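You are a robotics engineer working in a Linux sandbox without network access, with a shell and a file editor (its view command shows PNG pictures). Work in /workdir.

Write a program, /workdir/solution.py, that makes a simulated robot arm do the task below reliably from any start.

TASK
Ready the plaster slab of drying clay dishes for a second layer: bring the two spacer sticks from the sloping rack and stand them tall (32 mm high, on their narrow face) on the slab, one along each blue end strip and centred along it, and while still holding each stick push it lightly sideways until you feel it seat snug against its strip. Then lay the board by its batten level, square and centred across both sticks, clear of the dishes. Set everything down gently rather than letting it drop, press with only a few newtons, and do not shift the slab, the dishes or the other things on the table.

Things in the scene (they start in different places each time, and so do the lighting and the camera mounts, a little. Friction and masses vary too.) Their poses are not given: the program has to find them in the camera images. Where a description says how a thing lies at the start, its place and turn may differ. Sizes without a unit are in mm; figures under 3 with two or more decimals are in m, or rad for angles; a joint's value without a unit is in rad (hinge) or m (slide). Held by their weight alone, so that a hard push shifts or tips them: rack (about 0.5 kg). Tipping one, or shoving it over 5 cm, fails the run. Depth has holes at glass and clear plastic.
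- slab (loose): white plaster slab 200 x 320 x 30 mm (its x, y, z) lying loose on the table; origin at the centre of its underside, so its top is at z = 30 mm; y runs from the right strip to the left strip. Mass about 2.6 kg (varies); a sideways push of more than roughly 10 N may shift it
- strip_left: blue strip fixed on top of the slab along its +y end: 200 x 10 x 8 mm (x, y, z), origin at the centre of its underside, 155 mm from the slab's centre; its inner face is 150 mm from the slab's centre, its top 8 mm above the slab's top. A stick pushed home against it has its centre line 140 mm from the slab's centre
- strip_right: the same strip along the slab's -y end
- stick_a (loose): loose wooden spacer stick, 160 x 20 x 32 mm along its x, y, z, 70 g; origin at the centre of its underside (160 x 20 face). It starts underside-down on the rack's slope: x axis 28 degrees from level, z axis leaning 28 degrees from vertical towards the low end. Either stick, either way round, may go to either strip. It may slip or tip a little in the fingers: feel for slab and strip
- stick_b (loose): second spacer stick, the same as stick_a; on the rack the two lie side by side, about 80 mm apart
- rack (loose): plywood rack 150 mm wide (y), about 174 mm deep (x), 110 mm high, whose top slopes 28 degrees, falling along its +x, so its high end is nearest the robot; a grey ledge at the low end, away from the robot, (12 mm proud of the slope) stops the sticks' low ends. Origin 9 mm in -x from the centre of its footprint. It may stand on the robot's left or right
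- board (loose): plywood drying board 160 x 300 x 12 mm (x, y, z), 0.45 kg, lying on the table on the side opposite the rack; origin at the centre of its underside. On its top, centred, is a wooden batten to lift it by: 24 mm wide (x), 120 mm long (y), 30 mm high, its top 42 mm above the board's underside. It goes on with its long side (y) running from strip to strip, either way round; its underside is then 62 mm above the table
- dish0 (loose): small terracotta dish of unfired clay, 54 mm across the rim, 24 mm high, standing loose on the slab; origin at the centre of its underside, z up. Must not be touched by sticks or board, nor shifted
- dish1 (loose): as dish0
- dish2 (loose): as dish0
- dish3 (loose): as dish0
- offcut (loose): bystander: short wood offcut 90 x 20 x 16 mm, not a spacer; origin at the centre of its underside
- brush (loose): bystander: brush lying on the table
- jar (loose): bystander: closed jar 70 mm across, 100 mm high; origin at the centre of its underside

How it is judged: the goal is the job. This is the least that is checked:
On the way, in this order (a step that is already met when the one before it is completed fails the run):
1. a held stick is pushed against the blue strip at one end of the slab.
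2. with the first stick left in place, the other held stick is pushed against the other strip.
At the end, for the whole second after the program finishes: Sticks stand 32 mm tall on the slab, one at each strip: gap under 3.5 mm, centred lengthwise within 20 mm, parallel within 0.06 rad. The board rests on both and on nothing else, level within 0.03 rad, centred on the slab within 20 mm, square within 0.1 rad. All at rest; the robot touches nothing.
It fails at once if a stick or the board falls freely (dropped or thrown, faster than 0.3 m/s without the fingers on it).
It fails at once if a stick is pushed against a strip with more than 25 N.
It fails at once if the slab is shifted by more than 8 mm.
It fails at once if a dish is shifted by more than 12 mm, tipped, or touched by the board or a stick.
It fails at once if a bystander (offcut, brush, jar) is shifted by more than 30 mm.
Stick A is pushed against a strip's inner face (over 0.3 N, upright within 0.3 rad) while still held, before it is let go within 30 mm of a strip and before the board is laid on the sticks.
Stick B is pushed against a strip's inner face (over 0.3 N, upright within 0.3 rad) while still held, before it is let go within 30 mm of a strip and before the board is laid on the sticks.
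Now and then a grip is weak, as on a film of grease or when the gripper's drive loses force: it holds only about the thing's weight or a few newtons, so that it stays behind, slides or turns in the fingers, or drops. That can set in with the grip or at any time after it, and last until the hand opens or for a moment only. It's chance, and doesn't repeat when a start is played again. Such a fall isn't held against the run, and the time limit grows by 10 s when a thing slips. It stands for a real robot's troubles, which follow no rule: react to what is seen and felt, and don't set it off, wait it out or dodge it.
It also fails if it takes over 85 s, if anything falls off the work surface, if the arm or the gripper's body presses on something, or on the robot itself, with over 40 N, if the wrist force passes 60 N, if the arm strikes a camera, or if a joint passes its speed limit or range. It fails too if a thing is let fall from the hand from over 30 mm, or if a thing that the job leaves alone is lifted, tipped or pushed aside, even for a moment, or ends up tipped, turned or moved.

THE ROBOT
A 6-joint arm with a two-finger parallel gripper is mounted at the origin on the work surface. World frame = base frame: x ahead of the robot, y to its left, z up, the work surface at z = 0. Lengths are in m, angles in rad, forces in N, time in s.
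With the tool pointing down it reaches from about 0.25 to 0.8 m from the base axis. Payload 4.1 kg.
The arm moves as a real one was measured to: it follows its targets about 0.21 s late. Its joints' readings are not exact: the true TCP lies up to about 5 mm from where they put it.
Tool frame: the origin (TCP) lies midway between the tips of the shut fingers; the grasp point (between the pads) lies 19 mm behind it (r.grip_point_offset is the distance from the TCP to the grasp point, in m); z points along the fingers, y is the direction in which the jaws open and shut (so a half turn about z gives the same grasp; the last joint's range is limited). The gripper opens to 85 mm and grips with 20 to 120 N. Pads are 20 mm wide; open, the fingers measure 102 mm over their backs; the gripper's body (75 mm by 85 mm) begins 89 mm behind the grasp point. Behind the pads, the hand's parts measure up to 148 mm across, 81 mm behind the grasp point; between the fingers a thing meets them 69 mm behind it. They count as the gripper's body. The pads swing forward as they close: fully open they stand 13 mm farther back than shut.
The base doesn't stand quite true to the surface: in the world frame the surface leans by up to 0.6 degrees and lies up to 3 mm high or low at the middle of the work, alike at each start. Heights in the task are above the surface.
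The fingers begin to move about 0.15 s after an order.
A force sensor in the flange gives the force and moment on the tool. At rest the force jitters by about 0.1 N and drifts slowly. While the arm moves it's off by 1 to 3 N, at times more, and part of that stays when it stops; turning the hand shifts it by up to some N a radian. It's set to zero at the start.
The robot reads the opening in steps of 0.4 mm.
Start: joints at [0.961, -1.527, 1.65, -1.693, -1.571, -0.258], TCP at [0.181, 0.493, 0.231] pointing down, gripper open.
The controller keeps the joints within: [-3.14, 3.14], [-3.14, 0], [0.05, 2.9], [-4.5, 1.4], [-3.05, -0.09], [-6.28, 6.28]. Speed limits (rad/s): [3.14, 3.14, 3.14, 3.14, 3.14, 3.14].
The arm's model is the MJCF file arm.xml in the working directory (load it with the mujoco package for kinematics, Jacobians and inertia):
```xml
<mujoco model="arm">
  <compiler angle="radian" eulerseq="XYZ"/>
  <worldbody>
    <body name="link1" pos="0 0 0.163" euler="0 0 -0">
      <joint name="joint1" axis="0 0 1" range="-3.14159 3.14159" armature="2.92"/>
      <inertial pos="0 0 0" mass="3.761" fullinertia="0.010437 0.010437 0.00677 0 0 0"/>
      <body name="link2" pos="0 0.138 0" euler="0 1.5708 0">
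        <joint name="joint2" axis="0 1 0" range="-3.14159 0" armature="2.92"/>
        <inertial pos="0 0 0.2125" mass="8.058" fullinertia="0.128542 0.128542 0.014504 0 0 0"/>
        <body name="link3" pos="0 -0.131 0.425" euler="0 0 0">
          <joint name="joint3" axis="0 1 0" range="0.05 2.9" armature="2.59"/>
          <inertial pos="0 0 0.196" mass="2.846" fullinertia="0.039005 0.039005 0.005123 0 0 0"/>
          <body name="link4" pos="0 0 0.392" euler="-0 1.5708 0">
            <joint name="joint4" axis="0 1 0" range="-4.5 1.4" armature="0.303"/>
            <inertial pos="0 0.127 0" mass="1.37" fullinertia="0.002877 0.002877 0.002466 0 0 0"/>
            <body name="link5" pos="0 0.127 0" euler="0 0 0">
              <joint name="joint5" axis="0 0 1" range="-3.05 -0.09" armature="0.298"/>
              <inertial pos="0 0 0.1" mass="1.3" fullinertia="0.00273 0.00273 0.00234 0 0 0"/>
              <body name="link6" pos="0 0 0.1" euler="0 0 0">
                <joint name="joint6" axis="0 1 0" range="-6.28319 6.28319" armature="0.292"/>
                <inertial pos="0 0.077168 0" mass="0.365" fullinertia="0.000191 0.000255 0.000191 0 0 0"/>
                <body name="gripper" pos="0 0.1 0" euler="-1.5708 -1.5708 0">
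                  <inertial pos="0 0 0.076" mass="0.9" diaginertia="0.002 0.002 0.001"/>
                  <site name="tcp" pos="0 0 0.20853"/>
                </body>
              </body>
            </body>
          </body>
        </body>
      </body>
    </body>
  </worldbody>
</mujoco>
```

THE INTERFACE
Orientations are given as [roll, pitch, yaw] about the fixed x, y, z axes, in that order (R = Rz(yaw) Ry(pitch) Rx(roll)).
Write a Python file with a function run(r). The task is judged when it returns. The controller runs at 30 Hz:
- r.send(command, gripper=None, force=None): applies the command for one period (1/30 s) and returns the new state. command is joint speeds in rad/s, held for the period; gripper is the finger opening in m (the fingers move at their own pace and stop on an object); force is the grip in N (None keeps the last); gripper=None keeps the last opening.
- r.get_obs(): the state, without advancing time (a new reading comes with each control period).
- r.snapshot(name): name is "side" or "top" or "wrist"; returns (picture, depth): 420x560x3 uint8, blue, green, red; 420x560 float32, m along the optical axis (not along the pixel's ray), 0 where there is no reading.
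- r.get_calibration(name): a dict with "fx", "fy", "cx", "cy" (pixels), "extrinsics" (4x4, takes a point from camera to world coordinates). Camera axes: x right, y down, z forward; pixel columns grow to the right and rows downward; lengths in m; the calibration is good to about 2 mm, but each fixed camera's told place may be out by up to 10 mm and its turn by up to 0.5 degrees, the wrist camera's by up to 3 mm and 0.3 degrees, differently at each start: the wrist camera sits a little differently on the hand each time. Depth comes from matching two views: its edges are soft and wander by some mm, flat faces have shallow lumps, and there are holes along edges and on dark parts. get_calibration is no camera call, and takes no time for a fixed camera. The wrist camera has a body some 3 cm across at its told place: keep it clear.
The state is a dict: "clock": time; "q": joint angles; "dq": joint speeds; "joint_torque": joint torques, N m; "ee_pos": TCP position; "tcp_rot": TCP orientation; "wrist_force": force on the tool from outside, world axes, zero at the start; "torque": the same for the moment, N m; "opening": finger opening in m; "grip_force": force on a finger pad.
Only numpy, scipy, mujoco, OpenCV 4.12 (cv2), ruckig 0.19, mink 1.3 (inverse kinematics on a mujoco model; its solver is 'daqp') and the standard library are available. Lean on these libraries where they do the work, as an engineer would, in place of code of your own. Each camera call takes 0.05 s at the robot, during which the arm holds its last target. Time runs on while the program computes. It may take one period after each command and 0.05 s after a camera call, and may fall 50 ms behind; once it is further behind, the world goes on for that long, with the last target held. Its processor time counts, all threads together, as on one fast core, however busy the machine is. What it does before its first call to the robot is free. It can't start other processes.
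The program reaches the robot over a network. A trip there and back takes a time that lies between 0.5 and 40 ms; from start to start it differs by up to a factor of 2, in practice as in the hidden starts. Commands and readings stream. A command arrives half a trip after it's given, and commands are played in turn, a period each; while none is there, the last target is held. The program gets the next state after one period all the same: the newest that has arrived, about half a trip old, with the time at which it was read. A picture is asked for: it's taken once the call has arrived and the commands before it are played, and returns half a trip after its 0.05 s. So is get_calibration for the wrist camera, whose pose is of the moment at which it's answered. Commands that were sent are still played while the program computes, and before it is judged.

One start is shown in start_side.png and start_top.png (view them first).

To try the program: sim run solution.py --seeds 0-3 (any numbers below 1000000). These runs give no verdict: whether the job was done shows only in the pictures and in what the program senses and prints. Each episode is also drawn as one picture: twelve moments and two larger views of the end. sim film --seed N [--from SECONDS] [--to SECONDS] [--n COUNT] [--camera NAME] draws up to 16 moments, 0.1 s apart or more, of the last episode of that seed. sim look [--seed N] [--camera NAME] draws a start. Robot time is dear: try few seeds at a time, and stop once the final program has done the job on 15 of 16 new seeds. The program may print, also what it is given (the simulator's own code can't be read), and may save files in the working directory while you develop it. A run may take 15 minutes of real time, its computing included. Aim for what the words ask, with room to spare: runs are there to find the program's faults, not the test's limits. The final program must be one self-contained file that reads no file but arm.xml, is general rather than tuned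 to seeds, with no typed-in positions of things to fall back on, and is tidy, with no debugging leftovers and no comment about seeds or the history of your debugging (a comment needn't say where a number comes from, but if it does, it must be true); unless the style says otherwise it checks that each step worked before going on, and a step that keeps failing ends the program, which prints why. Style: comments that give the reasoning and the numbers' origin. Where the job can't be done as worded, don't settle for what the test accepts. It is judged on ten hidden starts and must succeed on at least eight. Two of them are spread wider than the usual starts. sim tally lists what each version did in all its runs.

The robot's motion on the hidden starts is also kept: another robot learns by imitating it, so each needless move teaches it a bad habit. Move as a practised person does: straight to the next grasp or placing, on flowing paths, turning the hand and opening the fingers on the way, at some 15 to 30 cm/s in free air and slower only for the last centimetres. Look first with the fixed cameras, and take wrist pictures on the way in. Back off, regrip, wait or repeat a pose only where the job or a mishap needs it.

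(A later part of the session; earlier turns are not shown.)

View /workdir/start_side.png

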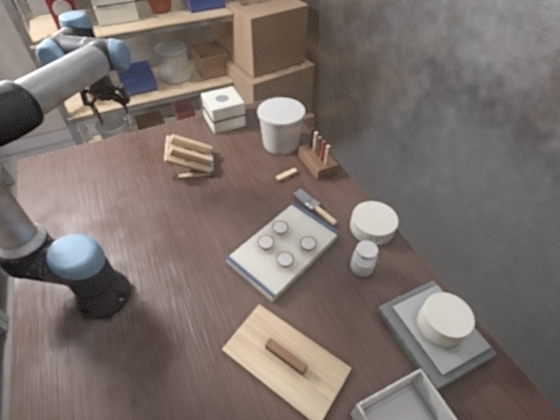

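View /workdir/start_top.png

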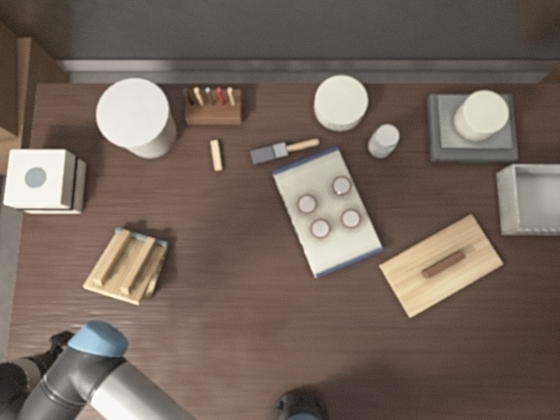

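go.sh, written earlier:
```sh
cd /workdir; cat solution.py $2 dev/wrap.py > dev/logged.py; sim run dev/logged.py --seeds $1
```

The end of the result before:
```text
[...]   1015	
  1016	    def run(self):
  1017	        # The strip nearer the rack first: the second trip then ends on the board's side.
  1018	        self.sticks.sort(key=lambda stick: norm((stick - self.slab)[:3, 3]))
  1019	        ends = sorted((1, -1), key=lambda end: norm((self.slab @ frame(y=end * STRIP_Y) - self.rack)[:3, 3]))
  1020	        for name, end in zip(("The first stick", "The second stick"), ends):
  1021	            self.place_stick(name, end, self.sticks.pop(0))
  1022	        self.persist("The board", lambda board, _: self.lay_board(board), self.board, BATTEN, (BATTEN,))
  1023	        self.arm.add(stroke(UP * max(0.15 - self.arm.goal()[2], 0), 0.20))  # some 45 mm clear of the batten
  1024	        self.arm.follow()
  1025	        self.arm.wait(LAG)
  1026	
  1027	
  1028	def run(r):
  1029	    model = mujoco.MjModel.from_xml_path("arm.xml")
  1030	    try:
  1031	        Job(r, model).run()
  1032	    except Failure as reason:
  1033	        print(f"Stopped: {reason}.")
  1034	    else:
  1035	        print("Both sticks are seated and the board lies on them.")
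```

```bash
cd /workdir && sed -n 262,276p solution.py; echo ......; sed -n 759,797p solution.py; cat dev/go.sh; cat dev/late.py; cat dev/ed.py; sim tally
```

```text


def block(x, y, size):
    return size[2] * ((np.abs(x) < size[0] / 2) & (np.abs(y) < size[1] / 2))


def slab_shape(x, y):
    return block(x, y, SLAB)


def board_shape(x, y):
    return np.maximum(block(x, y, BOARD), block(x, y, BATTEN))


def rack_shape(x, y):
......
    def look_held(self, held, size):
        """Take a wrist picture and return the bar's pose in the hand, as it may have slid or turned."""
        view = self.arm.look()
        bar = see_bar(view, view.hand @ held, size)
        print("held", None if bar is None else np.round(coords(inv(view.hand) @ bar), 4))  # DEBUG
        if bar is None:
            return held
        # The pads centre it, so what is seen of a sideways offset at the pads is the camera's error.
        x, y, z, yaw, pitch, _ = coords(inv(view.hand) @ bar)
        self.arm.mount = frame(y=x * yaw - y) @ self.arm.mount
        view.camera = view.hand @ self.arm.mount
        return frame(x, x * yaw, z, yaw, pitch)

    def set_down(self, held, size, place, above, speed, force):
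        """Glide to `above` a place and feel for the support. Returns the bar's pose in the hand."""
        arm = self.arm
        for retry in range(TRIES):
            arm.aim(frame(z=above) @ place @ inv(held), 15)
            felt = arm.touch_down(speed, above + 0.004, force)
            print("down", felt, np.round(coords(inv(place) @ arm.hand() @ held), 4), arm.state["clock"])  # DEBUG
            if felt and norm((arm.hand() @ held - place)[:3, 3]) < above + 0.001 * (1 + retry):
                return held
            # Felt too early, or not at all: it has probably moved in the fingers.
            before, held = held, self.look_held(held, size)
            if not felt and norm((arm.hand() @ held - place)[:3, 3]) < 0.002 < norm((held - before)[:3, 3]):
                return held  # it stands in its place, and a weak grip has let it ride up unfelt
        raise Failure("no support is felt where the thing is to be set down")

    def release(self, held, size):
        """Let go, and return the pose in which the bar is then seen to lie."""
        arm = self.arm
        self.last_seen = arm.hand() @ held
        arm.fingers(size[1] + JAW_ROOM)
        arm.wait(7)  # the fingers start after 0.15 s
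        self.heights.mark(self.last_seen, size)
        self.around = self.around[:0]
        return see_bar(arm.look(), self.last_seen, size)

    def pick_stick(self, stick, size):
cd /workdir; cat solution.py $2 dev/wrap.py > dev/logged.py; sim run dev/logged.py --seeds $1

# ---- development only: after grip K, on the way down below height Z, open the fingers to W for N periods ----
_run0=run
class _Inj:
    def __init__(s,r): s.r=r; s.n=0; s.was=False; s.left={}; s.top=0
    def __getattr__(s,a): return getattr(s.r,a)
    def send(s,c,**k):
        z=s.r.get_obs()['ee_pos'][2]; shut=k.get('gripper')==0.0
        if shut and not s.was: s.n+=1; s.top=z
        s.was=shut; s.top=max(s.top,z)
        if shut and s.n in _PLAN:
            Z,W,N=_PLAN[s.n]
            if z<Z<s.top-.005 and s.left.setdefault(s.n,N)>0:
                s.left[s.n]-=1; k=dict(k,gripper=W); print('inject',s.n,round(s.r.get_obs()['clock'],2))
        return s.r.send(c,**k)
def run(r): _run0(_Inj(r))
_grips=grips
def grips(bar,size,*a):
    G=_grips(bar,size,*a)
    return [(p+(4 if _UPSLOPE and coords(h)[4]>.2 else 0),h) for p,h in G]
class Ed:
    def __init__(s): s.s=open('/workdir/solution.py').read()
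    def rep(s,a,b):
        assert s.s.count(a)==1,(s.s.count(a),a)
        s.s=s.s.replace(a,b)
    def between(s,a,b,new):
        assert s.s.count(a)==1,a
        i=s.s.index(a); j=s.s.index(b,i); s.s=s.s[:i]+new+s.s[j:]
    def save(s): open('/workdir/solution.py','w').write(s.s)
version 1, dev/grab.py: 8 runs, on seeds 0-7; peak wrist force 0 N, highest fall 0 mm, largest shift of a thing to be left alone 0 mm
version 2, dev/ident.py: 1 runs, on seeds 3; peak wrist force 44 N, highest fall 0 mm, largest shift of a thing to be left alone 0 mm
version 3, dev/logged.py: 1 runs, on seeds 3; peak wrist force 15 N, highest fall 0 mm, largest shift of a thing to be left alone 8 mm
version 4, dev/logged.py: 4 runs, on seeds 0-3; peak wrist force 25 N, highest fall 0 mm, largest shift of a thing to be left alone 0 mm
version 5, dev/logged.py: 4 runs, on seeds 4-7; peak wrist force 12 N, highest fall 0 mm, largest shift of a thing to be left alone 0 mm
version 6, dev/logged.py: 2 runs, on seeds 0-1; peak wrist force 60 N, highest fall 99 mm, largest shift of a thing to be left alone 2 mm
version 7, dev/logged.py: 3 runs, on seeds 8-10; peak wrist force 60 N, highest fall 77 mm, largest shift of a thing to be left alone 8 mm
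version 8, dev/logged.py: 3 runs, on seeds 8-10; peak wrist force 6 N, highest fall 99 mm, largest shift of a thing to be left alone 0 mm
version 9, dev/logged.py: 2 runs, on seeds 11-12; peak wrist force 7 N, highest fall 55 mm, largest shift of a thing to be left alone 1 mm
version 10, dev/logged.py: 8 runs, on seeds 13-20; peak wrist force 7 N, highest fall 0 mm, largest shift of a thing to be left alone 0 mm
version 11, dev/logged.py: 1 runs, on seeds 19; peak wrist force 6 N, highest fall 0 mm, largest shift of a thing to be left alone 0 mm
version 12, dev/logged.py: 2 runs, on seeds 21-22; peak wrist force 41 N, highest fall 6 mm, largest shift of a thing to be left alone 0 mm
The program as it stands hasn't run.
```

```bash
cd /workdir && python - <<'E'
import sys; sys.path.insert(0,'dev')
from ed import Ed
e=Ed()
e.rep("""            arm.aim(frame(z=above) @ place @ inv(held), 15)
            felt =""","""            arm.aim(frame(z=above) @ place @ inv(held), 15)
            if retry:  # let the load of the last touch die away, or it would pass for the next one
                arm.follow()
                arm.wait(LAG)
            felt =""")
e.save()
s=open('dev/late.py').read()
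s=s.replace("(4 if _UPSLOPE and coords(h)[4]>.2 else 0)","(8 if _UPSLOPE and size==STICK and h[:2,0]@h[:2,3]>0 else 0)")
open('dev/late.py','w').write(s)
E
cat dev/inj.py | head -3; cat dev/wrap.py
```

```text
_UPSLOPE=True; _PLAN={1:(.072,.0215,2),2:(.066,.03,5),4:(.105,.0255,2)}

# ---- development only: after grip K, on the way down below height Z, open the fingers to W for N periods ----

# ---- logging wrapper (development only) ----
import pickle as _pk, traceback as _tb, os as _os, time as _tm
class _Log:
    def __init__(s,r): s.r=r; s.L=[]; s.P=[]; s.C={}; s.grip_point_offset=r.grip_point_offset
    def get_obs(s): return s.r.get_obs()
    def get_calibration(s,n): s.C[n]=s.r.get_calibration(n); return s.C[n]
    def send(s,c,**k):
        o=s.r.send(c,**k); s.L.append(dict(o,cmd=np.array(c),order=k)); return o
    def snapshot(s,n):
        a=s.r.get_obs(); p=s.r.snapshot(n); s.P.append((n,a,p,s.r.get_obs())); return p
_run=run
def run(r):
    g=_Log(r)
    try: _run(g)
    except Exception: print(_tb.format_exc())
    finally:
        name='/workdir/data/r_%d.pkl'%(abs(g.C['top']['extrinsics'][0,3])*1e6%1e5)
        _pk.dump((g.L,g.P,g.C),open(name,'wb')); print('log',name)
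```

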